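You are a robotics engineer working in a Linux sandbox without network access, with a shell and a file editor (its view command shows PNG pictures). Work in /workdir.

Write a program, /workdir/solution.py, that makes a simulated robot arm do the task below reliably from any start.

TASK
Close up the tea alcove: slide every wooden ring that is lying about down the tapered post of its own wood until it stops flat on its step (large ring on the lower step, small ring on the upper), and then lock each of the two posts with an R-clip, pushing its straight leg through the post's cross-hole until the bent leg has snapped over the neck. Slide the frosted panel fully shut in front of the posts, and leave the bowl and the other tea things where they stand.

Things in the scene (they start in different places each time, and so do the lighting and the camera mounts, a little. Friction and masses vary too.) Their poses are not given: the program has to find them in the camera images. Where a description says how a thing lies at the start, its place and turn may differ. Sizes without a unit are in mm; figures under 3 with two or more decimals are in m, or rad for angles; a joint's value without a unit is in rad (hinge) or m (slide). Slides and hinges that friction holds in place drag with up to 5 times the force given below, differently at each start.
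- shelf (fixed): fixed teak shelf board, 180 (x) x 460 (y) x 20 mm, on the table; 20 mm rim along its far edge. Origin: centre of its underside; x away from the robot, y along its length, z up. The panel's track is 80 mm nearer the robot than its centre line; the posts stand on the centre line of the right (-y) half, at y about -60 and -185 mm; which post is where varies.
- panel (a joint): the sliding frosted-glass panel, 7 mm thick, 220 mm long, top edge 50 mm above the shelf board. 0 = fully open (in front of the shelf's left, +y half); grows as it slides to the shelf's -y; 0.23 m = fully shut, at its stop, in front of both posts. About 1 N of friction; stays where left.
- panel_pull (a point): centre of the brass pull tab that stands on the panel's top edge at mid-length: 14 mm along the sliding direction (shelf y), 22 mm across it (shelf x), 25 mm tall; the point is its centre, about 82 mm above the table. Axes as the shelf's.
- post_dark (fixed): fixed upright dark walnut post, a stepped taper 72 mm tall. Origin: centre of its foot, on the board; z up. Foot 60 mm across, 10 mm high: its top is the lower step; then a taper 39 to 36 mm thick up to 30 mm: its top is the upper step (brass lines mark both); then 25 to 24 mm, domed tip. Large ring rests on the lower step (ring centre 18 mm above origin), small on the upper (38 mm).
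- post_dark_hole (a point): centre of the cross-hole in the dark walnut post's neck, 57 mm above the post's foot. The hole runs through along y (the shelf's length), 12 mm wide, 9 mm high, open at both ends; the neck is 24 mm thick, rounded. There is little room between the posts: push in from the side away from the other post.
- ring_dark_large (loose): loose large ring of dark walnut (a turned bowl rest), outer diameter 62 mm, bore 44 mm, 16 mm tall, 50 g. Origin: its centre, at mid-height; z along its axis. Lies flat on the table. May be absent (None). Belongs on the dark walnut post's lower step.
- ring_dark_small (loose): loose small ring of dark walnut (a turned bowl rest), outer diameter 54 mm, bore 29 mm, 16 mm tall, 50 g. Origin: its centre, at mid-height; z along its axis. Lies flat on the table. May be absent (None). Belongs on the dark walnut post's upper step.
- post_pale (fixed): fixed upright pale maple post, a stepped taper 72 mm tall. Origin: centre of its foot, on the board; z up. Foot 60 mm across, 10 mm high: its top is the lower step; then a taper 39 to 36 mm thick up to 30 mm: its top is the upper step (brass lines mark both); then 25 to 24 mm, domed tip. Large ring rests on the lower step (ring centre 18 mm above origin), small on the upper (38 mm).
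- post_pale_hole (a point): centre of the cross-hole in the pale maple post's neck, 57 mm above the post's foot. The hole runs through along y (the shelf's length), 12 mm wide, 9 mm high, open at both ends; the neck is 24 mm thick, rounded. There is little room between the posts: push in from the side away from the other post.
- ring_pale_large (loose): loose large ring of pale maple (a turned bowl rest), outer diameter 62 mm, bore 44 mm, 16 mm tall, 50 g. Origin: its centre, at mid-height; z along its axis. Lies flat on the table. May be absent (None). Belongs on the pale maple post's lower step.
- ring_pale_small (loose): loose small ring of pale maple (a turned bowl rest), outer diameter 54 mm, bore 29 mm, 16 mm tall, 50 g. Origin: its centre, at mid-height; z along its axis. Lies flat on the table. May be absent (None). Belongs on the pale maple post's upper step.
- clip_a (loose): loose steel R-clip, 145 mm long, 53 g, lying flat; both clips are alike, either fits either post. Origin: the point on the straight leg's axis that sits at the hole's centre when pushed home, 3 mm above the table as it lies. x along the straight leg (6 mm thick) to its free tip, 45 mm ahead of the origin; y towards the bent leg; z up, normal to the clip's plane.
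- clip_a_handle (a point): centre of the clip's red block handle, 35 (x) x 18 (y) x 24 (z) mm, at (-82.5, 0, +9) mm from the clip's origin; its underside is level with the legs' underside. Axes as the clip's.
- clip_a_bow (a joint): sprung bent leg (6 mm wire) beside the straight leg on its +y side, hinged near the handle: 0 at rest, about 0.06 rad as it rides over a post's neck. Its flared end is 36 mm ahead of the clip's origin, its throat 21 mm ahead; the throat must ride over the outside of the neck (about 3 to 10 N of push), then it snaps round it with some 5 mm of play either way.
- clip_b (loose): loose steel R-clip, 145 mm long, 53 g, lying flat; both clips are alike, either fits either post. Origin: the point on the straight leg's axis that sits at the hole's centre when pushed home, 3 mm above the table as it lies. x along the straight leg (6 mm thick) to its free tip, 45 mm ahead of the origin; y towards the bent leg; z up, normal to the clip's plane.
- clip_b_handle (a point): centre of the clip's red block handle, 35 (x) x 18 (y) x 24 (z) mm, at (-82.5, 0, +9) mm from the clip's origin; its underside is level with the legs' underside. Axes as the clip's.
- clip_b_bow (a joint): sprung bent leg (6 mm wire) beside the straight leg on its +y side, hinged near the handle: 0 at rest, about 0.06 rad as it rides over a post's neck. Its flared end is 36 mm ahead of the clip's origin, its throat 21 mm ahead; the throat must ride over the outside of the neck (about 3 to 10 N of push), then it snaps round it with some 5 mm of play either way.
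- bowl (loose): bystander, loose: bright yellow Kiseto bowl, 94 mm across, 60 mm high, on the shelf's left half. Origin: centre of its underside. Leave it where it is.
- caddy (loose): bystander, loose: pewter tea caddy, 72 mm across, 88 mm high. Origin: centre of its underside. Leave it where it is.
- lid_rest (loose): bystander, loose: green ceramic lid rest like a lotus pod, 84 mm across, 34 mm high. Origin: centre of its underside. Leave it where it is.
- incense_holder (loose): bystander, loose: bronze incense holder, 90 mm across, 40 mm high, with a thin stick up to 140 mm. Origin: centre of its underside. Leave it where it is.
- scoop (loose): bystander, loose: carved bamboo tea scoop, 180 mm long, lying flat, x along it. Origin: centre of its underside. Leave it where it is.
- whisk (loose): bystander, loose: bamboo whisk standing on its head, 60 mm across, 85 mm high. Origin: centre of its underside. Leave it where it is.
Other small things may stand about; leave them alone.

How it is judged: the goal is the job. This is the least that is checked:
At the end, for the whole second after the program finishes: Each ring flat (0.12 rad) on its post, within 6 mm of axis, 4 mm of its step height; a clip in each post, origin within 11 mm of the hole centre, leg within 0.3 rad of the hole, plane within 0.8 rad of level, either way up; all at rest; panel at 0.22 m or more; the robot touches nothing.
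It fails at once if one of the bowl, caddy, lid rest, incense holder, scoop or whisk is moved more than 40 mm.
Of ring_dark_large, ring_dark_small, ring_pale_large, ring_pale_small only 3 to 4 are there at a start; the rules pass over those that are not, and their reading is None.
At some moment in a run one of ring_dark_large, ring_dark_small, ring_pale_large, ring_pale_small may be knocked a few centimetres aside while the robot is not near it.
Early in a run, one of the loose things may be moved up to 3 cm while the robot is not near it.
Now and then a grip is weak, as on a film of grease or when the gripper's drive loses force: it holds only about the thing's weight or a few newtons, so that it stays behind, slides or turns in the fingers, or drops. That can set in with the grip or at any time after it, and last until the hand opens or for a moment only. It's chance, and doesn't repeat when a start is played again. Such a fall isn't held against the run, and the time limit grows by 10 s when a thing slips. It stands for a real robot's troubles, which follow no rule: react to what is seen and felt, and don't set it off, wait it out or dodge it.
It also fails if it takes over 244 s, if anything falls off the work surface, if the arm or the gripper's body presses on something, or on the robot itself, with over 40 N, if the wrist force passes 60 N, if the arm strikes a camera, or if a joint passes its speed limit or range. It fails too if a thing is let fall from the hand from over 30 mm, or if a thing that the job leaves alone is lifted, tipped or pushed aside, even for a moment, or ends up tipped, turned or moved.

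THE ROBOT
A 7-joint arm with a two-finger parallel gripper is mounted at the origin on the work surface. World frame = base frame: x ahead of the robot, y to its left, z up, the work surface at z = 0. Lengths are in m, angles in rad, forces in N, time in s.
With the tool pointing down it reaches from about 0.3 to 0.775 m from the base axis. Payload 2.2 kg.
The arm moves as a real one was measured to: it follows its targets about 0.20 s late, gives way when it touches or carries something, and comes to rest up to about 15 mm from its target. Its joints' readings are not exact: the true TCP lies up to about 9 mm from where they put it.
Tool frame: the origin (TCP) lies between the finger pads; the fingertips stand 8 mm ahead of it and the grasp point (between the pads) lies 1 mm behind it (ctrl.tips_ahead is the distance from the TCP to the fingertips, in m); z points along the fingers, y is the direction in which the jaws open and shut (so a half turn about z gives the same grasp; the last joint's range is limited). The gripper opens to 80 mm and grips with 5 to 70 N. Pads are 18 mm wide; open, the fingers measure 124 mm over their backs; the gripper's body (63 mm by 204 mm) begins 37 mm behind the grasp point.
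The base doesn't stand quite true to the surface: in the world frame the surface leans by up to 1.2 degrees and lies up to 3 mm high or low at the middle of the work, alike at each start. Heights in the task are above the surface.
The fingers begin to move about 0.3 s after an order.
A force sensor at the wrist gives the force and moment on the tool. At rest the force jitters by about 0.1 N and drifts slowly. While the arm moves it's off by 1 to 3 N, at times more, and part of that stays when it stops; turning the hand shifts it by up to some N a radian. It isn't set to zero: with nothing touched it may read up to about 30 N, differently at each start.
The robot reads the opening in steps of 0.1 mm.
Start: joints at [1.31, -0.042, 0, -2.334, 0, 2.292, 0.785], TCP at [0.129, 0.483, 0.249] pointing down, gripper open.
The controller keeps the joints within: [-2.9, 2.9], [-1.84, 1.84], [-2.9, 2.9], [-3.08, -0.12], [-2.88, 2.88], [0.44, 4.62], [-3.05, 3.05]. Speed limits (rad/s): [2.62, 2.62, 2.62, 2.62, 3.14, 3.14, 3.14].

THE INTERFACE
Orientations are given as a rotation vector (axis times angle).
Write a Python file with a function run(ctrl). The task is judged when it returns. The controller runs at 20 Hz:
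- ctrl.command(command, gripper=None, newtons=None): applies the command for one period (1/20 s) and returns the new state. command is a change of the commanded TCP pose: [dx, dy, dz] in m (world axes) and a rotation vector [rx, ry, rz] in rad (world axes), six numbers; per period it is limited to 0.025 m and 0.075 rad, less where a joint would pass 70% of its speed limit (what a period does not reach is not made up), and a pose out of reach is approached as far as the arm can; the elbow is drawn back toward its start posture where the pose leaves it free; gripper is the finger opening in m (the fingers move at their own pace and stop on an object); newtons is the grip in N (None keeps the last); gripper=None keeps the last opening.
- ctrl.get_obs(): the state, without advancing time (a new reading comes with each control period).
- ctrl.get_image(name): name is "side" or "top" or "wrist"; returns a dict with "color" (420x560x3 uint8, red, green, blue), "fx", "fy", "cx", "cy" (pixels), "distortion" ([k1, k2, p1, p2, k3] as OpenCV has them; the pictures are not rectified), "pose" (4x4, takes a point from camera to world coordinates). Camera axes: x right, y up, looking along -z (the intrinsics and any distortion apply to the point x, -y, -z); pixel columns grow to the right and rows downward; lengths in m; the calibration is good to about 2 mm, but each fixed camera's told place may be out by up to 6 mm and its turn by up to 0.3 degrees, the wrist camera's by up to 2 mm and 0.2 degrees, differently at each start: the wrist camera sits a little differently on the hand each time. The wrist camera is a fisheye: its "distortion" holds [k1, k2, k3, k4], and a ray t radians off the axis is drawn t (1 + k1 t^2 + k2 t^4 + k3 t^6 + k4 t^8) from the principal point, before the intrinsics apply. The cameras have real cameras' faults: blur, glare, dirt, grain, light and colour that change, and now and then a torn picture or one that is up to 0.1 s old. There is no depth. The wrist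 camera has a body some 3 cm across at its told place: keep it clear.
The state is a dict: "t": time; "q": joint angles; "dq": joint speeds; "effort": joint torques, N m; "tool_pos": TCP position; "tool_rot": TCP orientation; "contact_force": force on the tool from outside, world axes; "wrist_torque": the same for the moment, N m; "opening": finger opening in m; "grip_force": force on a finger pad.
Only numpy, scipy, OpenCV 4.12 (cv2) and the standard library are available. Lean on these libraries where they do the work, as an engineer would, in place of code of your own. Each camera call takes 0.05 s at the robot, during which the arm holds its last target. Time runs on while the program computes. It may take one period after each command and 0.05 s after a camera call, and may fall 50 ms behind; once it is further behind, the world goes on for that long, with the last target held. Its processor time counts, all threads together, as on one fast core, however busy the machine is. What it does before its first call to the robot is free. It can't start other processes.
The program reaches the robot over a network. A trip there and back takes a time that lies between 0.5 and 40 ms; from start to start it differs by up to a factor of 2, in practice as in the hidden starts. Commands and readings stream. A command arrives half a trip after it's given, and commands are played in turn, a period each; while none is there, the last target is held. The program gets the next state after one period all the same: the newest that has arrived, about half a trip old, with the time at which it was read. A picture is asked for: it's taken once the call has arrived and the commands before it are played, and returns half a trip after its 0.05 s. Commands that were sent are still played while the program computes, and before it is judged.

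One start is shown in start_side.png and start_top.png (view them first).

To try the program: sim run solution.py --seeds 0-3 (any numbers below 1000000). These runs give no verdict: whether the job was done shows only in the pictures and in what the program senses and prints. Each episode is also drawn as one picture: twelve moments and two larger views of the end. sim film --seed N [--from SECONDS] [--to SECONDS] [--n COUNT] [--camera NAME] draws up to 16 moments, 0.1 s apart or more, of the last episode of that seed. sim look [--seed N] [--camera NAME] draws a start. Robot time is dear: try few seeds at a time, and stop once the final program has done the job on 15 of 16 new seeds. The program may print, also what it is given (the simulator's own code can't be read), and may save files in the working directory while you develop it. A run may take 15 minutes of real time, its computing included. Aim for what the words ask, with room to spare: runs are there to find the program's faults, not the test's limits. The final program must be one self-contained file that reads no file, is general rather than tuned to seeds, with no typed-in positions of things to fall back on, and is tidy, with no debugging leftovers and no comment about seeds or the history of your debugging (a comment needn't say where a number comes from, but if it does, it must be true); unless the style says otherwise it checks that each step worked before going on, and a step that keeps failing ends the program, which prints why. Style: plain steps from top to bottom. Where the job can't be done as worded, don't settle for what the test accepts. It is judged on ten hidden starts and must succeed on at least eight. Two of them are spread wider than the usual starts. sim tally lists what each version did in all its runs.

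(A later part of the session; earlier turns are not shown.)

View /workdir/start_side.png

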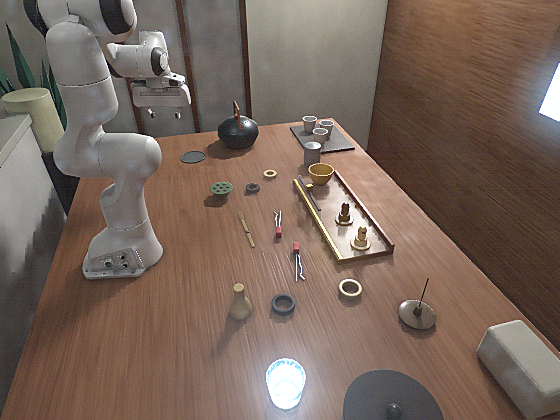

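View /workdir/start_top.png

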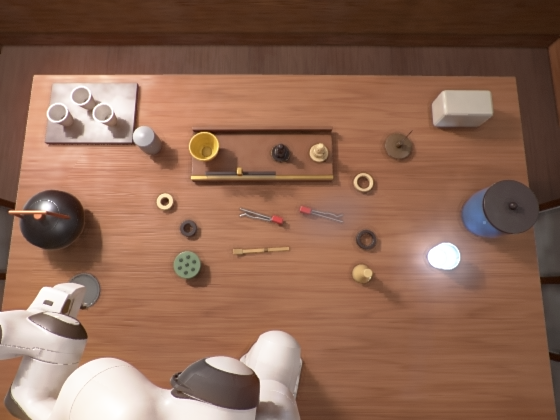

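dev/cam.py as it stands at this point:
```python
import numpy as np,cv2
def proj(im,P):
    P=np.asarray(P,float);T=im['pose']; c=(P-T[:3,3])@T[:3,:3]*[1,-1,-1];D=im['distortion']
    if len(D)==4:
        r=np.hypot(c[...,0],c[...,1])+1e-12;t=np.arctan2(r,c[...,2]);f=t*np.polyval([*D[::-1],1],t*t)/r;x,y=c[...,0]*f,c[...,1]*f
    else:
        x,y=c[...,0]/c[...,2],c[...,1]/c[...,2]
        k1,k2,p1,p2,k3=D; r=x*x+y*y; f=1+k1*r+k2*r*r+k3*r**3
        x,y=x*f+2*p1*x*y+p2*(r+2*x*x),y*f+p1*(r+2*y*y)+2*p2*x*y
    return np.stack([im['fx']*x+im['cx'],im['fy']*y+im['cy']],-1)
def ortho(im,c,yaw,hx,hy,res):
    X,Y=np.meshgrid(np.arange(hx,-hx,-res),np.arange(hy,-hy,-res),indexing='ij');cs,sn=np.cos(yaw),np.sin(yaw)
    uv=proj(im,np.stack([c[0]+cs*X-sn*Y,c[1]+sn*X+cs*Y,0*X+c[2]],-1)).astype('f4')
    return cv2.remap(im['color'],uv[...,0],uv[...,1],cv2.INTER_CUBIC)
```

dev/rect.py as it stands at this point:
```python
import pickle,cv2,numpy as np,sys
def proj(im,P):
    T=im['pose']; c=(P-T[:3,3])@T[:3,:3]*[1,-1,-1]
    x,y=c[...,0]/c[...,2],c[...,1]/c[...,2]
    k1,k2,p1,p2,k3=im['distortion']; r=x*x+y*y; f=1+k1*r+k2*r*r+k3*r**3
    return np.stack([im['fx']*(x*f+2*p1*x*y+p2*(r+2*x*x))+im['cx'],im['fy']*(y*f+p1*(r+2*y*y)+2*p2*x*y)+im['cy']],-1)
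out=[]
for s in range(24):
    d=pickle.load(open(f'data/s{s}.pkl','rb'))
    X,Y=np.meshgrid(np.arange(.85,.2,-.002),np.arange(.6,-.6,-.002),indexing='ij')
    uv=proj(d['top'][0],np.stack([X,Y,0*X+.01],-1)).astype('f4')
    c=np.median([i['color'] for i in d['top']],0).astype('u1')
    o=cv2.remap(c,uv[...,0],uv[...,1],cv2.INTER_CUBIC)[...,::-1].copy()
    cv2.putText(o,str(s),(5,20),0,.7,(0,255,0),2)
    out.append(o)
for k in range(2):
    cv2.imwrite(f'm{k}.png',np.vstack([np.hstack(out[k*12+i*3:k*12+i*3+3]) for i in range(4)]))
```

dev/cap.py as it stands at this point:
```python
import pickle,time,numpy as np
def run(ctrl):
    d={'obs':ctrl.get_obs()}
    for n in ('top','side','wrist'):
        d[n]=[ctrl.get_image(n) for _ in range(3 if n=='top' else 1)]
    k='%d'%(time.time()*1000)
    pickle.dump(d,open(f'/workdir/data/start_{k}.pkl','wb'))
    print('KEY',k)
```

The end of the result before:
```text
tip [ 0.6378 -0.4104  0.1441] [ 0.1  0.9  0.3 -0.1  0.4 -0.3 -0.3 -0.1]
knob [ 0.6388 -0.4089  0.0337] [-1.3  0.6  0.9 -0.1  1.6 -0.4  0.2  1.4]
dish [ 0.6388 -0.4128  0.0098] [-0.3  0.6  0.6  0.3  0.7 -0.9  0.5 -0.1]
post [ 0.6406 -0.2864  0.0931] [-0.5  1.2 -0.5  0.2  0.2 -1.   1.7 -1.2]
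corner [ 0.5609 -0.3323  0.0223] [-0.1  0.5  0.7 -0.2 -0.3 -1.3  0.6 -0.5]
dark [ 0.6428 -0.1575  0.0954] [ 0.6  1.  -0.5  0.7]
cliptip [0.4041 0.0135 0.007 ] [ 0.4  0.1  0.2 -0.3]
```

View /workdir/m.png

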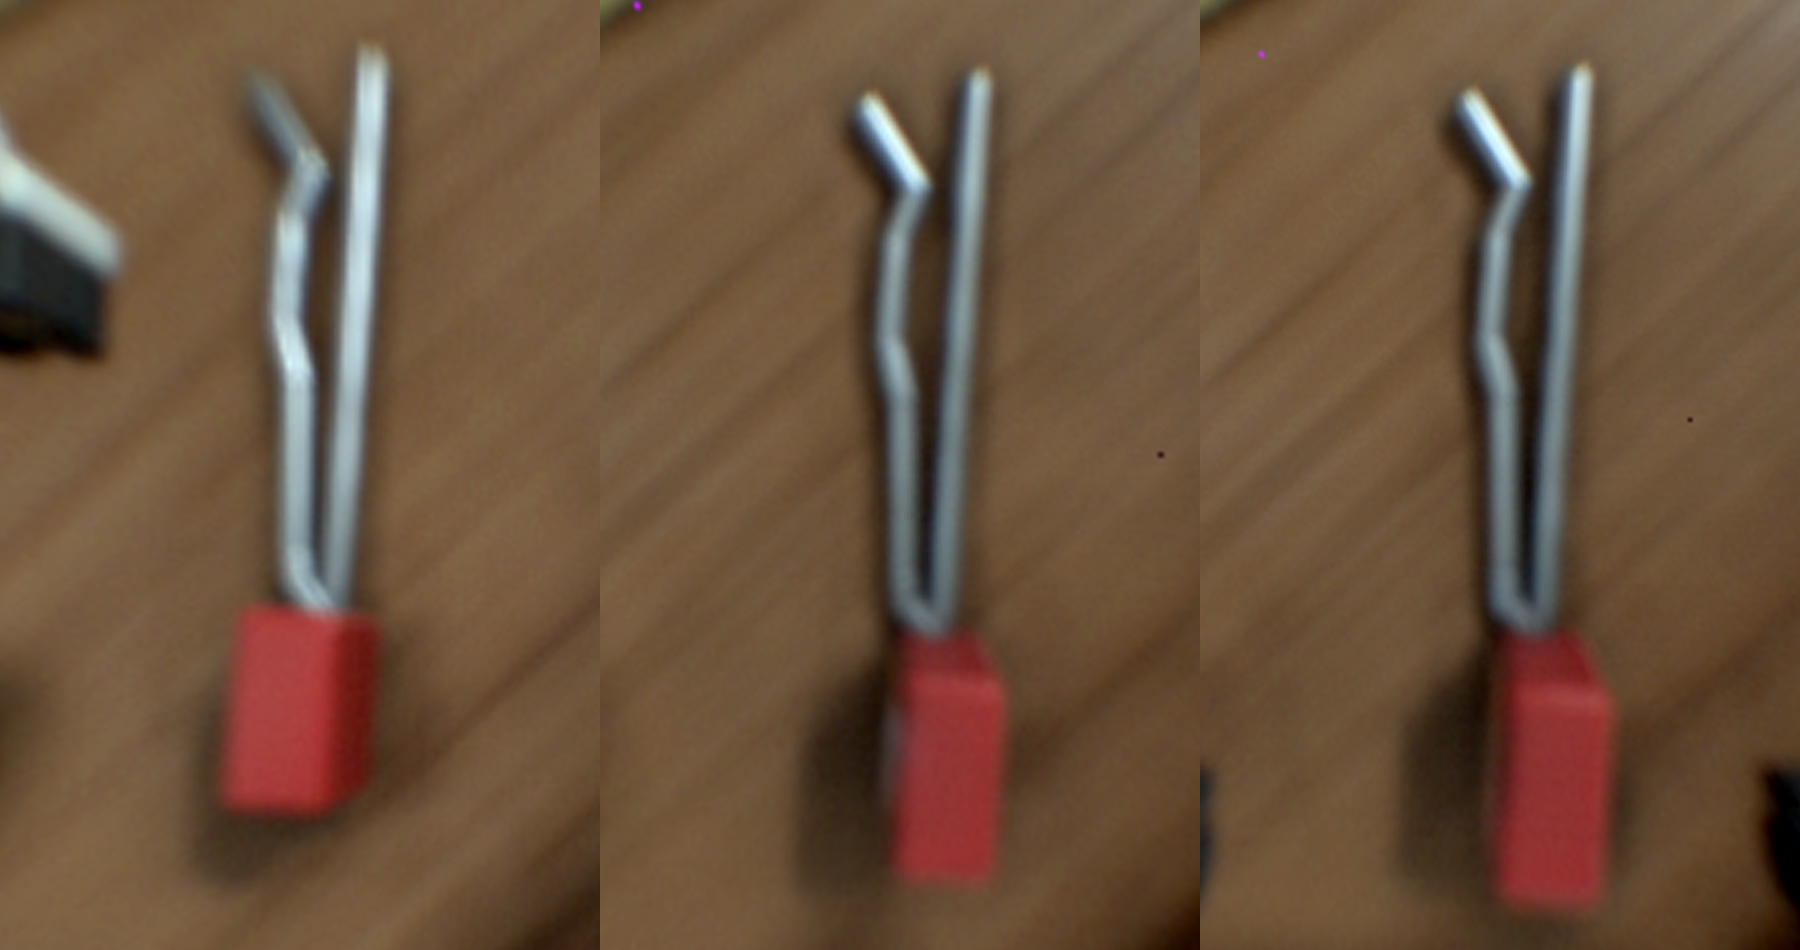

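```bash
cd /workdir; cat > dev/v1.py <<'E'
import pickle,sys,time;sys.path.insert(0,'dev')
from cam import *
def field(img,eps,sig=1.0):
    f=cv2.GaussianBlur(np.log(img.astype('f4')+25),(0,0),sig)
    gx=cv2.Sobel(f,-1,0,1,scale=1/8);gy=cv2.Sobel(f,-1,1,0,scale=1/8)
    xx,yy,xy=(gx*gx).sum(2),(gy*gy).sum(2),(gx*gy).sum(2)
    n=xx+yy;e=eps*np.median(n)+1e-5
    return (xx-yy)/(n+e),2*xy/(n+e)
def circ(F,r):
    n=int(r+3);X,Y=np.mgrid[-n:n+1,-n:n+1];w=np.exp(-(np.hypot(X,Y)-r)**2/(2*.6**2));w/=w.sum();a=2*np.arctan2(Y,X)
    return cv2.filter2D(F[0],-1,w*np.cos(a))+cv2.filter2D(F[1],-1,w*np.sin(a))
out=[]
for s in range(24):
    d=pickle.load(open(f'data/s{s}.pkl','rb'));im=dict(d['top'][0]);im['color']=np.median([i['color'] for i in d['top']],0).astype('u1')
    t=time.time();o=ortho(im,[.525,0,.012],0,.325,.6,.002);F=field(o,6,.8)
    S=np.array([np.minimum(circ(F,a/2),circ(F,b/2)) for a,b in((31,22),(27,14.5))]);m=S.max(0);res=[]
    for k in range(7):
        i,j=np.unravel_index(m.argmax(),m.shape);c=S[:,i,j].argmax();res.append('%s%.2f'%('LS'[c],m[i,j]));cv2.circle(m,(int(j),int(i)),20,0,-1)
        cv2.putText(o,res[-1],(int(j)-20,int(i)-18),0,.5,(0,0,255),1)
    print(s,res,round(time.time()-t,3));out.append(o[...,::-1])
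for k in range(2):
    cv2.imwrite(f'm{k}.png',np.vstack([np.hstack(out[k*12+i*3:k*12+i*3+3]) for i in range(4)]))
E
python3 dev/v1.py; python3 -c "
import pickle,cv2,numpy as np
L=[cv2.resize(pickle.load(open(f'data/s{s}.pkl','rb'))['wrist'][0]['color'][...,::-1],None,fx=.55,fy=.55,interpolation=cv2.INTER_AREA) for s in range(24)]
cv2.imwrite('m.png',np.vstack([np.hstack(L[i*6:i*6+6]) for i in range(4)]))"
```

View /workdir/m0.png

View /workdir/m.png

```text
0 ['L0.93', 'S0.87', 'S0.64', 'L0.48', 'L0.48', 'S0.41', 'L0.33'] 0.122
1 ['S0.95', 'L0.68', 'L0.62', 'L0.47', 'L0.44', 'S0.41', 'S0.40'] 0.111
2 ['S0.92', 'L0.52', 'L0.44', 'L0.40', 'L0.39', 'L0.39', 'S0.36'] 0.105
3 ['S0.96', 'L0.86', 'L0.53', 'L0.51', 'L0.48', 'L0.44', 'L0.42'] 0.107
4 ['L0.96', 'S0.95', 'S0.75', 'L0.66', 'L0.49', 'L0.47', 'S0.41'] 0.105
5 ['S0.95', 'L0.88', 'S0.67', 'S0.53', 'L0.43', 'L0.36', 'L0.34'] 0.108
6 ['S0.88', 'L0.88', 'L0.49', 'L0.47', 'L0.38', 'L0.36', 'L0.34'] 0.107
7 ['L0.95', 'S0.95', 'S0.72', 'L0.64', 'L0.51', 'L0.46', 'S0.41'] 0.109
8 ['S0.93', 'L0.91', 'L0.57', 'L0.49', 'L0.44', 'S0.42', 'S0.41'] 0.11
9 ['L0.85', 'S0.73', 'L0.48', 'S0.46', 'L0.41', 'L0.37', 'L0.32'] 0.106
10 ['S0.95', 'L0.94', 'S0.70', 'L0.63', 'L0.49', 'S0.42', 'L0.40'] 0.106
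11 ['S0.85', 'L0.65', 'L0.61', 'L0.46', 'L0.44', 'L0.41', 'L0.40'] 0.111
12 ['S0.95', 'L0.95', 'S0.73', 'L0.47', 'S0.42', 'L0.41', 'L0.37'] 0.108
13 ['S0.93', 'L0.56', 'L0.47', 'L0.41', 'L0.39', 'L0.38', 'L0.38'] 0.113
14 ['S0.90', 'L0.86', 'S0.62', 'L0.48', 'S0.47', 'L0.44', 'L0.35'] 0.13
15 ['S0.94', 'L0.93', 'L0.70', 'L0.46', 'L0.43', 'L0.42', 'L0.42'] 0.106
16 ['S0.94', 'L0.92', 'L0.65', 'S0.51', 'L0.41', 'L0.38', 'L0.36'] 0.114
17 ['L0.96', 'S0.95', 'L0.65', 'S0.44', 'L0.44', 'L0.43', 'S0.39'] 0.104
18 ['S0.81', 'S0.73', 'L0.66', 'L0.50', 'L0.43', 'S0.41', 'S0.40'] 0.112
19 ['S0.95', 'L0.92', 'L0.73', 'L0.51', 'L0.48', 'L0.43', 'L0.38'] 0.105
20 ['L0.94', 'S0.94', 'S0.75', 'L0.58', 'L0.58', 'L0.42', 'L0.40'] 0.108
21 ['L0.96', 'S0.94', 'L0.72', 'L0.67', 'L0.51', 'L0.48', 'S0.41'] 0.109
22 ['S0.93', 'S0.61', 'S0.56', 'L0.47', 'S0.45', 'L0.39', 'L0.34'] 0.107
23 ['L0.97', 'S0.96', 'L0.69', 'S0.59', 'L0.56', 'L0.43', 'S0.42'] 0.106
```

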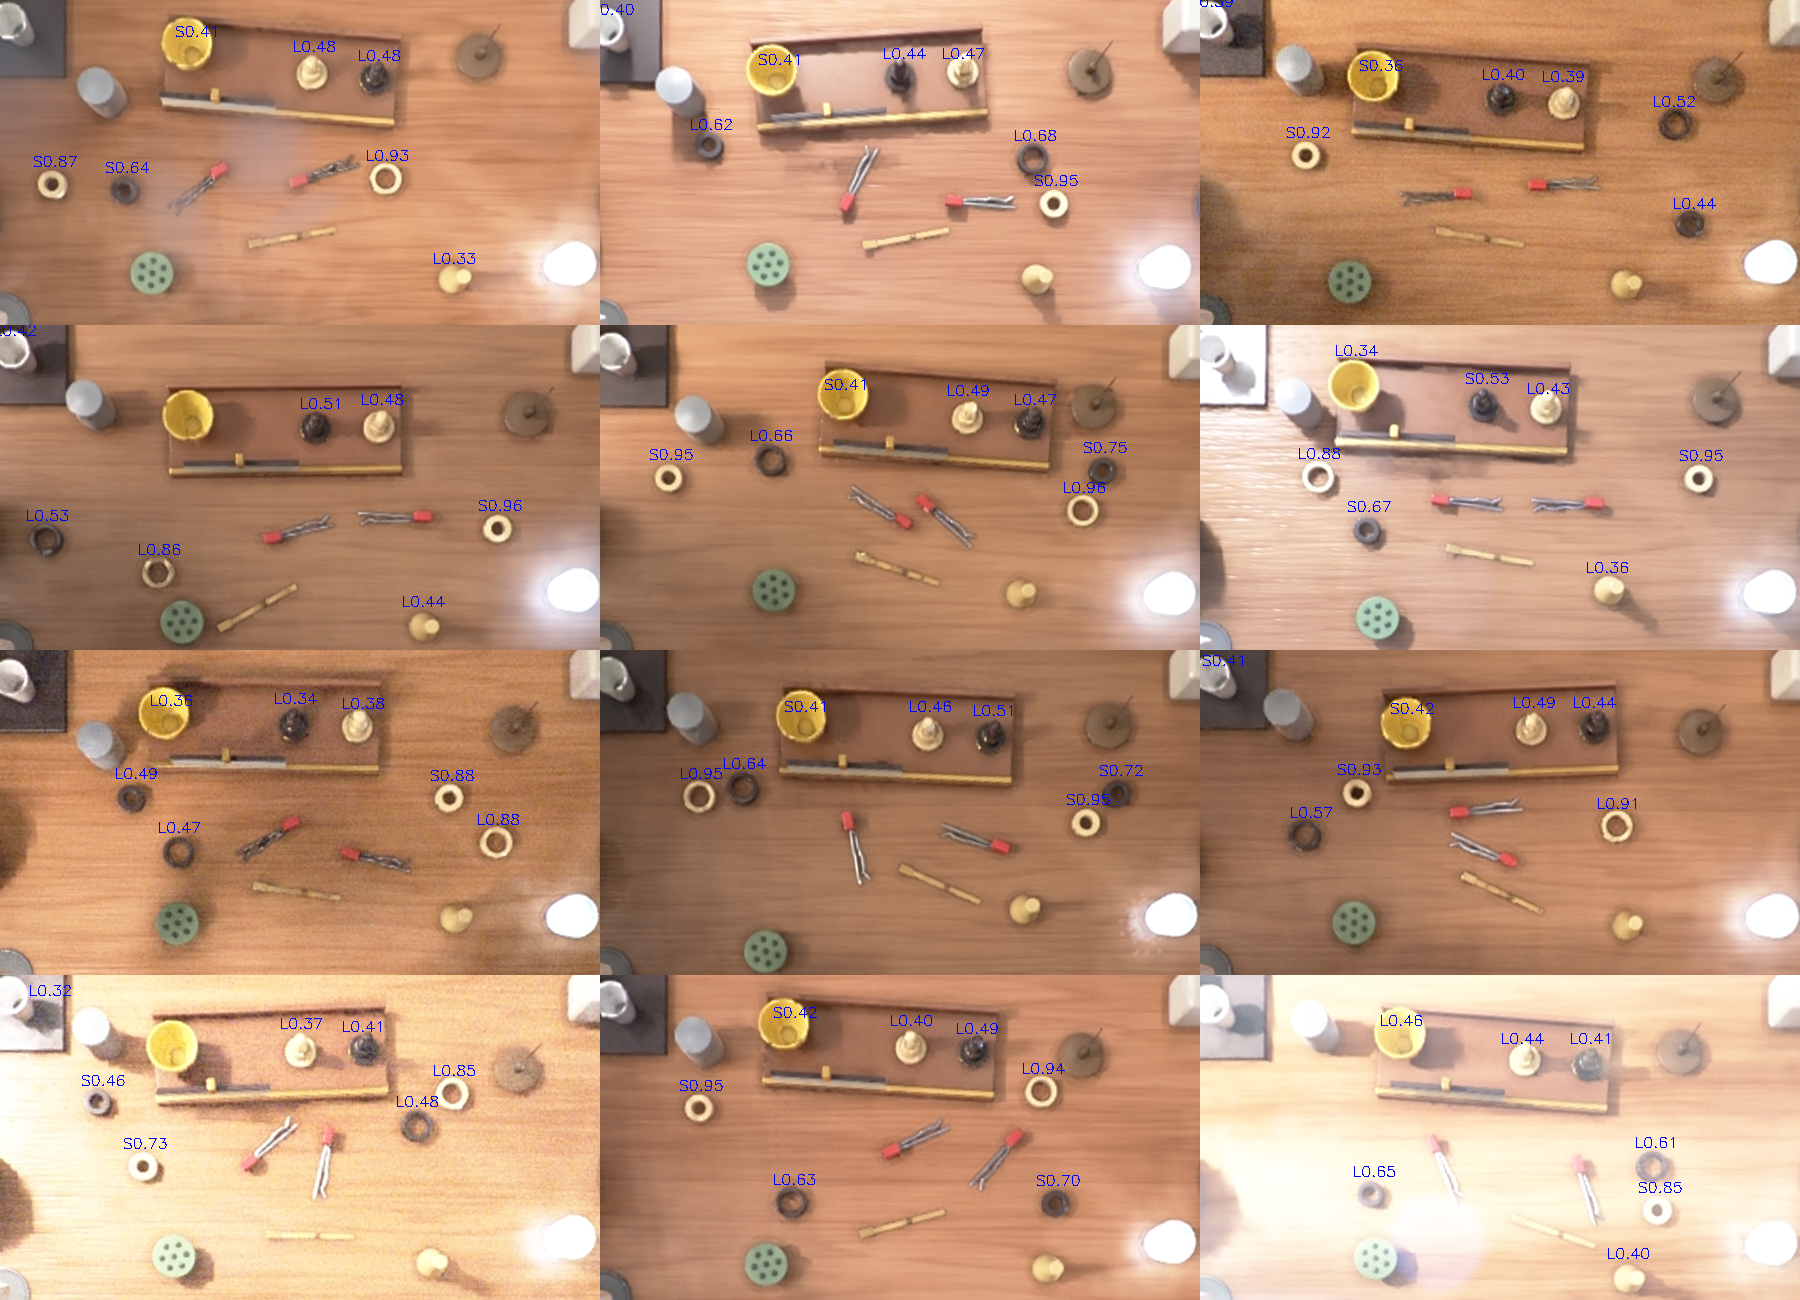

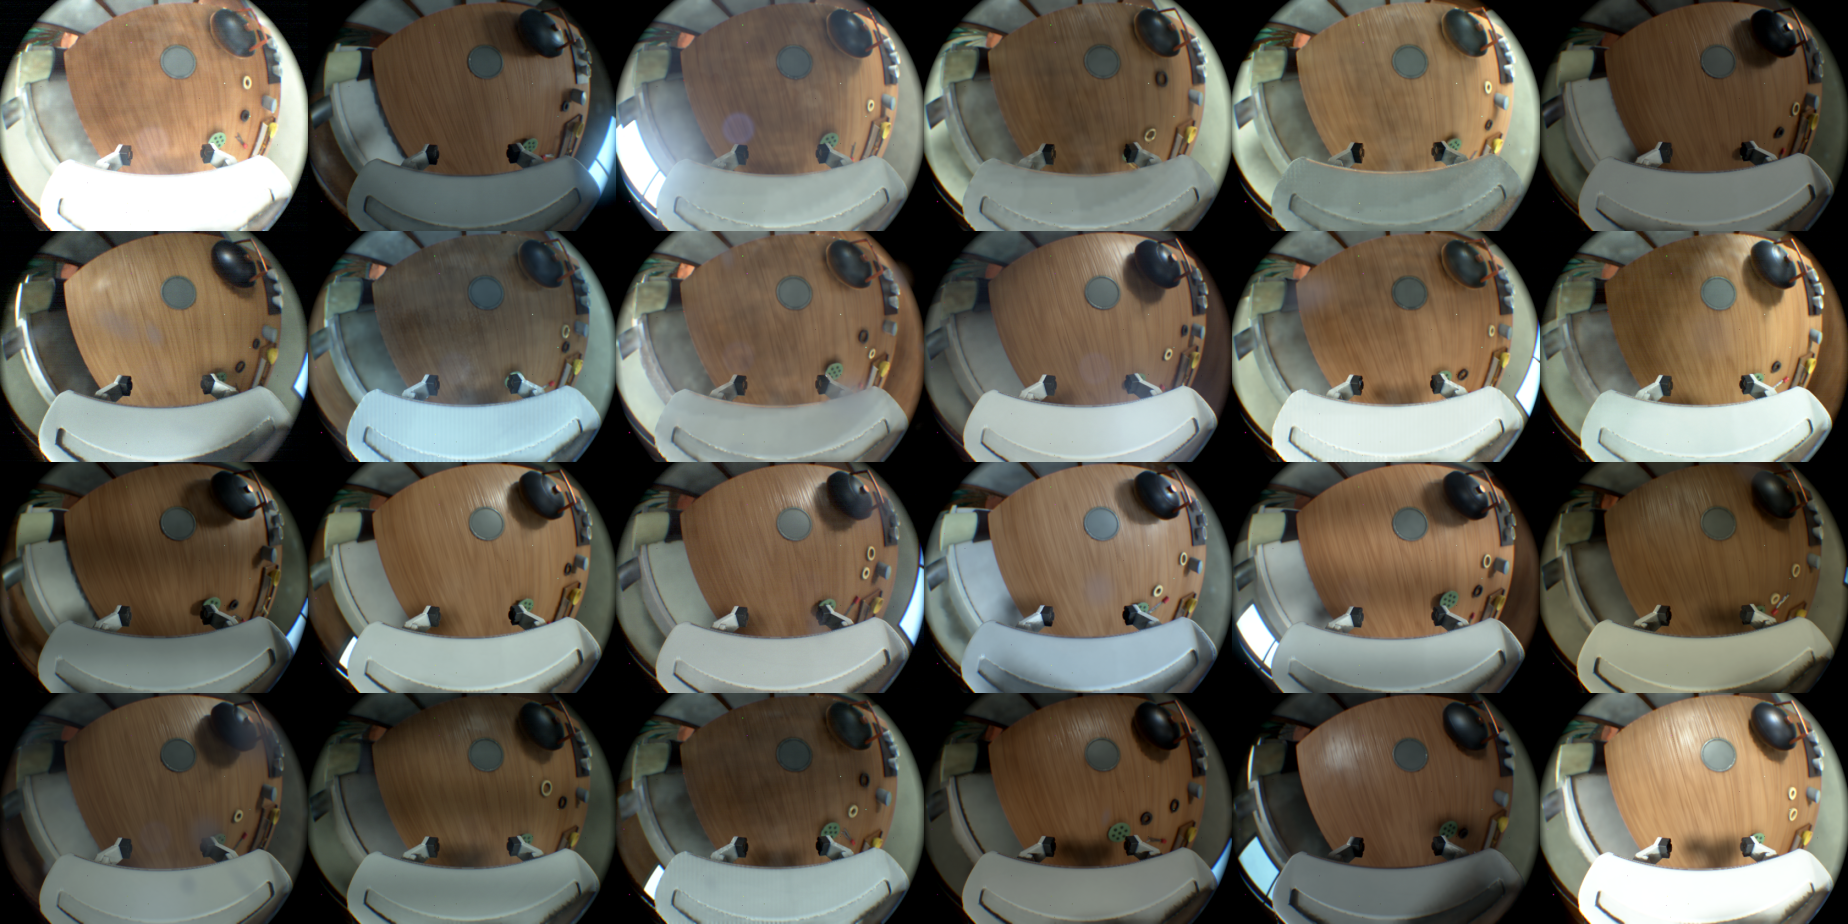

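```bash
cd /workdir; cat > dev/p_arm.py <<'E'
# ---------------------------------------------------------------- the arm

def turn(rotvec):
    return Rotation.from_rotvec(rotvec).as_matrix()


def rotvec(matrix):
    return Rotation.from_matrix(matrix).as_rotvec()


def frame(position, yaw=0.0, matrix=None):
    pose = np.eye(4)
    pose[:3, :3] = turn([0, 0, yaw]) if matrix is None else matrix
    pose[:3, 3] = position
    return pose


def place(pose, points):
    return np.asarray(points, float) @ pose[:3, :3].T + pose[:3, 3]


def heading(pose):
    return np.arctan2(pose[1, 0], pose[0, 0])


def wrap(angle):
    return (angle + np.pi) % (2 * np.pi) - np.pi


def hand_frame(goal):
    """Tool pose for a goal (x, y, z, yaw, lean about world x, lean about world y)."""
    return frame(goal[:3], matrix=turn([goal[4], goal[5], 0]) @ turn([0, 0, goal[3]]) @ FLIP)


def jacobian(q, tcp):
    pose, axes, origins = np.eye(4), [], []
    for (a, d, alpha), angle in zip(LINKS, q):
        ca, sa, c, s = np.cos(alpha), np.sin(alpha), np.cos(angle), np.sin(angle)
        pose = pose @ [[c, -s, 0, a], [s * ca, c * ca, -sa, -d * sa], [s * sa, c * sa, ca, d * ca], [0, 0, 0, 1]]
        axes.append(pose[:3, 2])
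        origins.append(pose[:3, 3])
    return np.vstack([np.cross(axes, tcp - np.array(origins)).T, np.transpose(axes)])


class Arm:
    """Follows smooth reference paths, making up for the soft joints' friction and sag."""

    LAG = 4  # periods by which the arm trails its reference

    def __init__(self, ctrl):
        self.ctrl = ctrl
        self.obs = ctrl.get_obs()
        self.target = self.pose
        self.refs = deque([np.r_[self.pose[:3, 3], heading(self.pose), 0, 0]] * 8, maxlen=8)
        self.trim = np.zeros(6)
        self.point = np.zeros(3)  # the point, in the tool frame, that is kept on its path
        self.firm = np.eye(3)  # projects onto the directions in which errors are worked off
        self.jaws = (None, None)
        self.forces = deque([self.obs["contact_force"]], maxlen=3)

    @property
    def pose(self):
        return frame(self.obs["tool_pos"], matrix=turn(self.obs["tool_rot"]))

    @property
    def goal(self):
        return self.refs[-1].copy()

    @property
    def force(self):
        return np.mean(self.forces, axis=0)

    def error(self):
        """How far the tracked point is from where it should be by now."""
        return place(hand_frame(self.refs[-self.LAG]), self.point) - place(self.pose, self.point)

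    def step(self, ref):
        pose, q, refs = self.pose, self.obs["q"], self.refs
        miss = self.firm @ self.error()
        twist = rotvec(hand_frame(refs[-self.LAG])[:3, :3] @ pose[:3, :3].T)
        refs.append(np.array(ref, float))
        speed = (refs[-1] - refs[-2])[[0, 1, 2, 4, 5, 3]] / PERIOD
        jac = jacobian(q, pose[:3, 3])
        inverse = np.linalg.pinv(jac)

        # Push each joint against its friction in the direction it ought to turn.
        wanted = np.r_[miss - np.cross(0.45 * twist, pose[:3, :3] @ self.point), 0.45 * twist] / 0.37 + speed
        elbow_drift = -0.65 * q[2] * (np.eye(7) - inverse @ jac)[:, 2]
        direction = np.clip((inverse @ wanted + elbow_drift) / 0.004, -1, 1)
        stiffness = jac.T @ TOOL_STIFFNESS @ jac + JOINT_STIFFNESS
        offset = jac @ np.linalg.solve(stiffness, JOINT_FRICTION * direction + JOINT_SAG)

        miss = np.clip(miss, -0.005, 0.005)
        recent = refs[-1] - refs[-7]
        if np.linalg.norm(recent[:3]) + 0.2 * np.linalg.norm(recent[3:]) > 0.02:
            self.trim *= 0.9
        else:
            self.trim += PERIOD * np.r_[2.0 * miss, 0.7 * np.clip(twist, -0.01, 0.01)]
            self.trim = np.clip(self.trim, -TRIM_LIMIT, TRIM_LIMIT)
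        late_speed = (refs[-self.LAG] - refs[-self.LAG - 2])[:3] / (2 * PERIOD)
        damping = np.clip(late_speed - jac[:3] @ self.obs["dq"], -0.05, 0.05)
        acceleration = (refs[-1] - 2 * refs[-2] + refs[-3])[:3] / PERIOD ** 2
        offset += self.trim + 0.025 * speed
        offset[:3] += 0.35 * miss + 0.05 * damping + 0.004 * acceleration

        # Stay inside the controller's limits, so that its target remains known.
        aim = hand_frame(ref)
        change = np.r_[aim[:3, 3] + offset[:3] - self.target[:3, 3],
                       rotvec(turn(offset[3:]) @ aim[:3, :3] @ self.target[:3, :3].T)]
        change /= max(1, np.linalg.norm(change[:3]) / 0.024, np.linalg.norm(change[3:]) / 0.072,
                      np.max(np.abs(inverse @ change) / (0.58 * JOINT_SPEED * PERIOD)))
        self.target = frame(self.target[:3, 3] + change[:3], matrix=turn(change[3:]) @ self.target[:3, :3])
        self.obs = self.ctrl.command(change, *self.jaws)
        self.forces.append(self.obs["contact_force"])

    def move(self, *goals, speed=0.2, stop=None):
        """Moves through the goals, rounding the corners. Returns False if stop() ended it early."""
        start = self.goal
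        legs = np.diff([start] + [np.r_[g, np.zeros(6 - len(g))] for g in goals], axis=0)
        spans = np.array([max(0.25, np.linalg.norm(leg[:3]) / speed, 2.6 * np.linalg.norm(leg[:3]) ** 0.5,
                              np.linalg.norm(leg[3:]) / 0.7) for leg in legs])
        begins = np.r_[0, np.cumsum(spans[:-1] - 0.45 * np.minimum(spans[:-1], spans[1:]))]
        for t in np.arange(PERIOD, begins[-1] + spans[-1] + PERIOD, PERIOD):
            u = np.clip((t - begins) / spans, 0, 1)
            self.step(start + (u ** 3 * (10 - 15 * u + 6 * u * u)) @ legs)
            if stop and stop():
                return False
        return True

    def hold(self, seconds):
        for _ in range(round(seconds / PERIOD)):
            self.step(self.goal)

    def settle(self, tolerance=0.003, patience=1.5):
        """Waits until the tracked point is at rest within the tolerance of its goal."""
        self.hold(self.LAG * PERIOD)
        trail = deque([place(self.pose, self.point)], maxlen=3)
        for _ in range(round(patience / PERIOD)):
            self.step(self.goal)
            trail.append(place(self.pose, self.point))
            still = len(trail) == 3 and np.linalg.norm(trail[-1] - trail[0]) < 0.0006
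            if still and np.linalg.norm(self.firm @ self.error()) < tolerance:
                return True
        return False

    def relax(self):
        """Takes the present position as the goal, which ends any pushing."""
        goal = self.goal
        goal[:3] += place(self.pose, self.point) - place(hand_frame(goal), self.point)
        self.refs.extend([goal] * 8)
        self.trim[:] = 0

    def grip(self, opening, newtons=None):
        """Orders the jaws and waits until they have come to rest; returns their opening."""
        self.jaws = (opening, newtons)
        self.hold(0.4)
        trail = deque(maxlen=4)
        for _ in range(40):
            self.step(self.goal)
            trail.append(self.obs["opening"])
            if len(trail) == 4 and np.ptp(trail) < 0.0004:
                break
        return self.obs["opening"]
E
cat > dev/p_head.py <<'E'
from collections import deque

import cv2
import numpy as np
from scipy.spatial.transform import Rotation

PERIOD = 0.05
FLIP = np.diag([1.0, -1.0, -1.0])
LINKS = [(0, 0.333, 0), (0, 0, -np.pi / 2), (0, 0.316, np.pi / 2), (0.0825, 0, np.pi / 2),
         (-0.0825, 0.384, -np.pi / 2), (0, 0, np.pi / 2), (0.088, 0, np.pi / 2)]
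JOINT_SPEED = np.array([2.62] * 4 + [3.14] * 3)
JOINT_STIFFNESS = np.diag([40.0, 30, 50, 25, 35, 25, 10])
TOOL_STIFFNESS = np.diag([400.0, 400, 400, 15, 15, 15])
JOINT_FRICTION = np.array([0.94, 1.02, 0.85, 1.02, 0.85, 0.55, 0.32])
JOINT_SAG = np.array([0, -1.15, 0, 0.45, 0, 0.2, 0])
TRIM_LIMIT = np.array([0.012] * 3 + [0.03] * 3)
E
cat > dev/ex2_tail.py <<'E'
import pickle,time
def run(ctrl):
    np.set_printoptions(precision=1,suppress=True,linewidth=200)
    a=Arm(ctrl);ims={}
    ims['top']=(ctrl.get_image('top'),a.obs);ims['side']=(ctrl.get_image('side'),a.obs)
    def go(*g,tol=.003,**k):
        a.move(*g,**k);t=a.obs['t'];ok=a.settle(tol);print('%.1f'%t,'%.2f'%(a.obs['t']-t),ok,a.error()*1e3,rotvec(hand_frame(a.goal)[:3,:3]@a.pose[:3,:3].T)*1e3,a.trim*1e3,a.force)
    def snap(k): ims[k]=(ctrl.get_image('wrist'),ctrl.get_obs())
    for i,b in enumerate((.65,0,-.65)):
        go([.46*np.cos(b),.46*np.sin(b),.22,b],tol=.01);snap('sv%d'%i)
    if FULL:
        go([.57,-.22,.16,0]);snap('posts')
        go([.57,-.2864,.16,0]);snap('outer')
        go([.57,-.1575,.16,0]);snap('inner')
        go([.42,-.168,.15,0],[.42,-.168,.07,0]);snap('ring')
        c=np.array([.4882,-.0830]);h=2.345
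        go([*c,.12,h-np.pi/2],[*c,.07,h-np.pi/2]);snap('clip')
        a.jaws=(.06,None)
        go([*c,.024,h-np.pi/2],tol=.001);snap('clip2')
        print(a.grip(0,60),a.obs['grip_force'],a.force);snap('clip3')
        go([*c,.08,h-np.pi/2]);snap('clip4')
        a.point=np.array([0,-.1275,.018])
        go([.5,-.15,.13,np.pi]if 0 else [.5,-.25,.13,0]);snap('clip5')
        go([.59,-.435,.13,0],[.59,-.435,.098,0],tol=.001);snap('clip6')
        for d in (.002,-.004,.002): go(a.goal+[0,0,d,0,0,0],tol=.0007)
        go([.59,-.435,.13,0],[.48,-.2,.1,0],[.48,-.2,.027,0]);a.grip(.06)
    k='%d'%(time.time()*1000);print('KEY',k)
    pickle.dump(ims,open(f'/workdir/data/start_{k}.pkl','wb'))
E
cat dev/p_head.py dev/p_arm.py dev/ex2_tail.py > dev/ex2.py; cp dev/ex2.py dev/ex3.py; echo FULL=1 >> dev/ex2.py; echo FULL=0 >> dev/ex3.py
sim run dev/ex2.py --seeds 20 > log.txt; sim run dev/ex3.py --seeds 0,2,5,7,9,17 >> log.txt;  cat log.txt; awk '/^seed/{s=$2; sub(":","",s)} /KEY/{print "mv data/start_"$2".pkl data/w"s".pkl"}' log.txt | sh
python3 -c "
import pickle,cv2,numpy as np
ims=pickle.load(open('data/w20.pkl','rb'))
L=[v[0]['color'][...,::-1] for v in ims.values()][3:]+[np.zeros((420,560,3),'u1')]*3
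cv2.imwrite('m.png',np.vstack([np.hstack(L[i*3:i*3+3]) for i in range(4)]))
"
```

View /workdir/m.png

```text
seed 20: ran (31.04 s)
  peaks (forces smoothed over 0.04 s; joint_speed as a share of its limit): {'wrist_N': 1.77, 'joint_speed': 0.46}
  printed:
    1.7 0.40 True [ 0.3  0.4 -0.1] [ 1.6 -1.2 -2.4] [ 0.4  1.5 -0.5 -0.4 -0.8 -2. ] [11.7 -1.9  2.4]
    3.7 0.40 True [-0.8 -0.3 -0.6] [ 6.5  1.6 -6.8] [ 0.7  1.2 -0.4  1.2  0.8 -3.2] [12.4 -2.7  2. ]
    5.7 0.40 True [-0.7  0.6 -0.5] [  5.6  -1.3 -10.8] [ 0.9 -0.1 -0.4  1.4  0.1 -3.4] [12.4 -3.5  2. ]
    7.4 0.50 True [-1.5 -0.5 -0.6] [ 5.7 -1.2 -0.3] [ 1.5 -0.2 -0.6  2.4 -0.4  1. ] [12.4 -2.4  2.4]
    8.7 0.45 True [-1.2 -0.6  0.3] [ 1.1  0.1 -2.4] [ 1.3  1.  -0.6  2.  -0.3  1.2] [12.4 -2.8  2.1]
    10.2 0.75 True [-0.4 -2.3 -0.3] [-2.3  1.9 -2.5] [-0.8 -1.1 -0.7 -0.4  1.1 -1.1] [12.2 -2.6  2.2]
    12.5 0.35 True [-0.8  1.3  0.6] [ 0.5 -4.9 -0.3] [ 1.4  0.  -1.8  0.  -1.  -0.3] [12.4 -3.   1.8]
    14.4 0.50 True [-1.7 -0.7  0. ] [-1.7  1.8  4.7] [ 0.5 -1.4 -1.1 -0.6 -1.1  2.1] [11.5 -2.3  2.3]
    15.6 0.75 True [-0.5  0.8  0.2] [1.7 3.6 1.5] [-0.  -0.3 -1.4  0.8 -1.   1.6] [11.7 -1.8  2.1]
    0.03429 59.975696119945496 [11.7 -2.3  1.9]
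    17.9 0.75 True [0.1 0.  0.2] [ 1.8 -1.8 -3.6] [-1.3  0.2 -1.2  2.2  3.1 -1.2] [11.7 -2.   1.9]
    19.9 0.45 True [-0.4 -0.1  0.5] [ 4.1 -2.2 -7.1] [ 1.4  0.7 -0.1  1.9 -0.2 -3.2] [12.3 -2.6  1.9]
    21.9 1.35 True [-0.4 -0.3 -0. ] [-2.8  4.8  0.6] [-1.3 -0.9  0.8 -0.9  0.2  1.1] [12.6 -2.9  1.4]
    23.6 0.30 True [-0.2  0.   0.5] [-1.2  5.4 -3.9] [-1.5 -1.2  1.3 -1.8  2.2  0.2] [12.6 -2.9  1.4]
    24.1 0.80 True [ 0.3 -0.5 -0.4] [-1.7  0.7 -2.3] [-1.1 -1.8  0.1 -2.9  3.9 -2. ] [12.2 -2.8  1.7]
    25.2 0.95 True [-0.5  0.4  0.3] [0.8 1.9 0.3] [-1.5 -1.3  0.9 -3.1  5.2 -2.6] [12.5 -3.   1.5]
    28.1 0.70 True [-0.8 -1.   0.4] [ 0.4  2.6 -0.3] [ 0.4 -0.2 -0.3 -0.8 -1.5  0.2] [12.5 -2.5  2. ]
    KEY 1799226749367
seed 20 drawn, picture: /workdir/pics/film_26_20.png
1 run
seed 0: ran (7.5 s)
  peaks (forces smoothed over 0.04 s; joint_speed as a share of its limit): {'wrist_N': 1.43, 'joint_speed': 0.23}
  printed:
    1.7 0.40 True [ 0.3  0.5 -0.2] [ 1.8 -1.4 -2.4] [ 0.4  1.6 -0.5 -0.3 -0.9 -1.9] [  6.    9.7 -16.8]
    3.7 0.40 True [-0.7 -0.1 -0.5] [ 6.3  1.6 -6.8] [ 0.6  1.2 -0.4  1.2  0.8 -3.2] [  6.4   8.7 -16.3]
    5.7 0.40 True [-0.7  0.5 -0.4] [  5.7  -1.3 -10.1] [ 0.8 -0.  -0.4  1.5  0.1 -3.4] [  6.3   7.5 -16.4]
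    KEY 1799226760946
seed 2: ran (7.52 s)
  peaks (forces smoothed over 0.04 s; joint_speed as a share of its limit): {'wrist_N': 1.45, 'joint_speed': 0.23}
  printed:
    1.8 0.40 True [ 0.3  0.4 -0.1] [ 1.6 -1.2 -2.4] [ 0.5  1.6 -0.5 -0.3 -0.8 -2. ] [ -0.5  -4.  -14.2]
    3.7 0.40 True [-0.8 -0.2 -0.5] [ 6.5  1.7 -6.7] [ 0.7  1.2 -0.4  1.2  0.8 -3.2] [ -0.6  -4.  -14.1]
    5.7 0.40 True [-0.8  0.6 -0.4] [  5.8  -1.1 -10.8] [ 0.9 -0.1 -0.4  1.4  0.1 -3.4] [ -1.3  -3.5 -14. ]
    KEY 1799226760703
seed 5: ran (7.61 s)
  peaks (forces smoothed over 0.04 s; joint_speed as a share of its limit): {'wrist_N': 1.44, 'joint_speed': 0.23}
  printed:
    1.8 0.40 True [ 0.4  0.3 -0. ] [ 1.5 -1.6 -1.9] [ 0.5  1.6 -0.5 -0.5 -0.9 -2. ] [  2.8 -11.6  -2.4]
    3.8 0.45 True [-0.9 -0.1 -0.6] [ 6.4  1.6 -6. ] [ 0.7  1.1 -0.5  1.4  0.8 -3.5] [  3.3 -11.9  -2. ]
    5.8 0.40 True [-0.7  0.6 -0.5] [  5.2  -2.1 -11. ] [ 0.9 -0.3 -0.4  1.4  0.1 -3.4] [  3.4 -12.3  -2.2]
    KEY 1799226760816
seed 7: ran (7.66 s)
  peaks (forces smoothed over 0.04 s; joint_speed as a share of its limit): {'wrist_N': 1.43, 'joint_speed': 0.23}
  printed:
    1.8 0.40 True [ 0.4  0.3 -0. ] [ 1.5 -1.6 -1.9] [ 0.5  1.5 -0.5 -0.5 -0.9 -2. ] [ 2.7 -9.4  0.9]
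    3.8 0.45 True [-0.8 -0.2 -0.5] [ 6.4  1.6 -6. ] [ 0.7  1.1 -0.5  1.4  0.8 -3.5] [  2.6 -10.1   1. ]
    5.8 0.45 True [-0.7  0.7 -0.5] [ 5.2 -2.1 -9.7] [ 0.8 -0.3 -0.5  1.6  0.1 -3.8] [ 2.4 -9.9  1.2]
    KEY 1799226760801
seed 9: ran (7.61 s)
  peaks (forces smoothed over 0.04 s; joint_speed as a share of its limit): {'wrist_N': 1.44, 'joint_speed': 0.23}
  printed:
    1.8 0.40 True [ 0.4  0.3 -0. ] [ 1.5 -1.6 -1.9] [ 0.6  1.6 -0.5 -0.5 -0.9 -2. ] [-5.4 -3.7 -7.7]
    3.8 0.45 True [-0.8 -0.2 -0.6] [ 6.4  1.5 -5.9] [ 0.7  1.1 -0.5  1.4  0.8 -3.5] [-5.5 -3.5 -7.7]
    5.8 0.40 True [-0.7  0.7 -0.5] [  5.2  -2.2 -10.8] [ 0.9 -0.3 -0.4  1.4  0.2 -3.4] [-6.2 -3.8 -7.5]
    KEY 1799226769629
seed 17: ran (7.5 s)
  peaks (forces smoothed over 0.04 s; joint_speed as a share of its limit): {'wrist_N': 1.45, 'joint_speed': 0.23}
  printed:
    1.7 0.40 True [ 0.3  0.4 -0.2] [ 1.6 -1.2 -2.3] [ 0.5  1.6 -0.5 -0.3 -0.8 -2. ] [12.9  1.7 -4.2]
    3.7 0.40 True [-0.8 -0.2 -0.6] [ 6.5  1.6 -6.7] [ 0.7  1.2 -0.4  1.2  0.7 -3.2] [13.5  1.7 -4.7]
    5.7 0.40 True [-0.8  0.6 -0.4] [  5.7  -1.1 -10.8] [ 0.9 -0.1 -0.4  1.4  0.1 -3.4] [13.7  1.7 -3.9]
    KEY 1799226769622
seed 0 drawn, picture: /workdir/pics/film_32_0.png
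seed 2 drawn, picture: /workdir/pics/film_32_2.png
seed 5 drawn, picture: /workdir/pics/film_32_5.png
seed 7 drawn, picture: /workdir/pics/film_32_7.png
seed 9 drawn, picture: /workdir/pics/film_32_9.png
seed 17 drawn, picture: /workdir/pics/film_32_17.png
6 run
```

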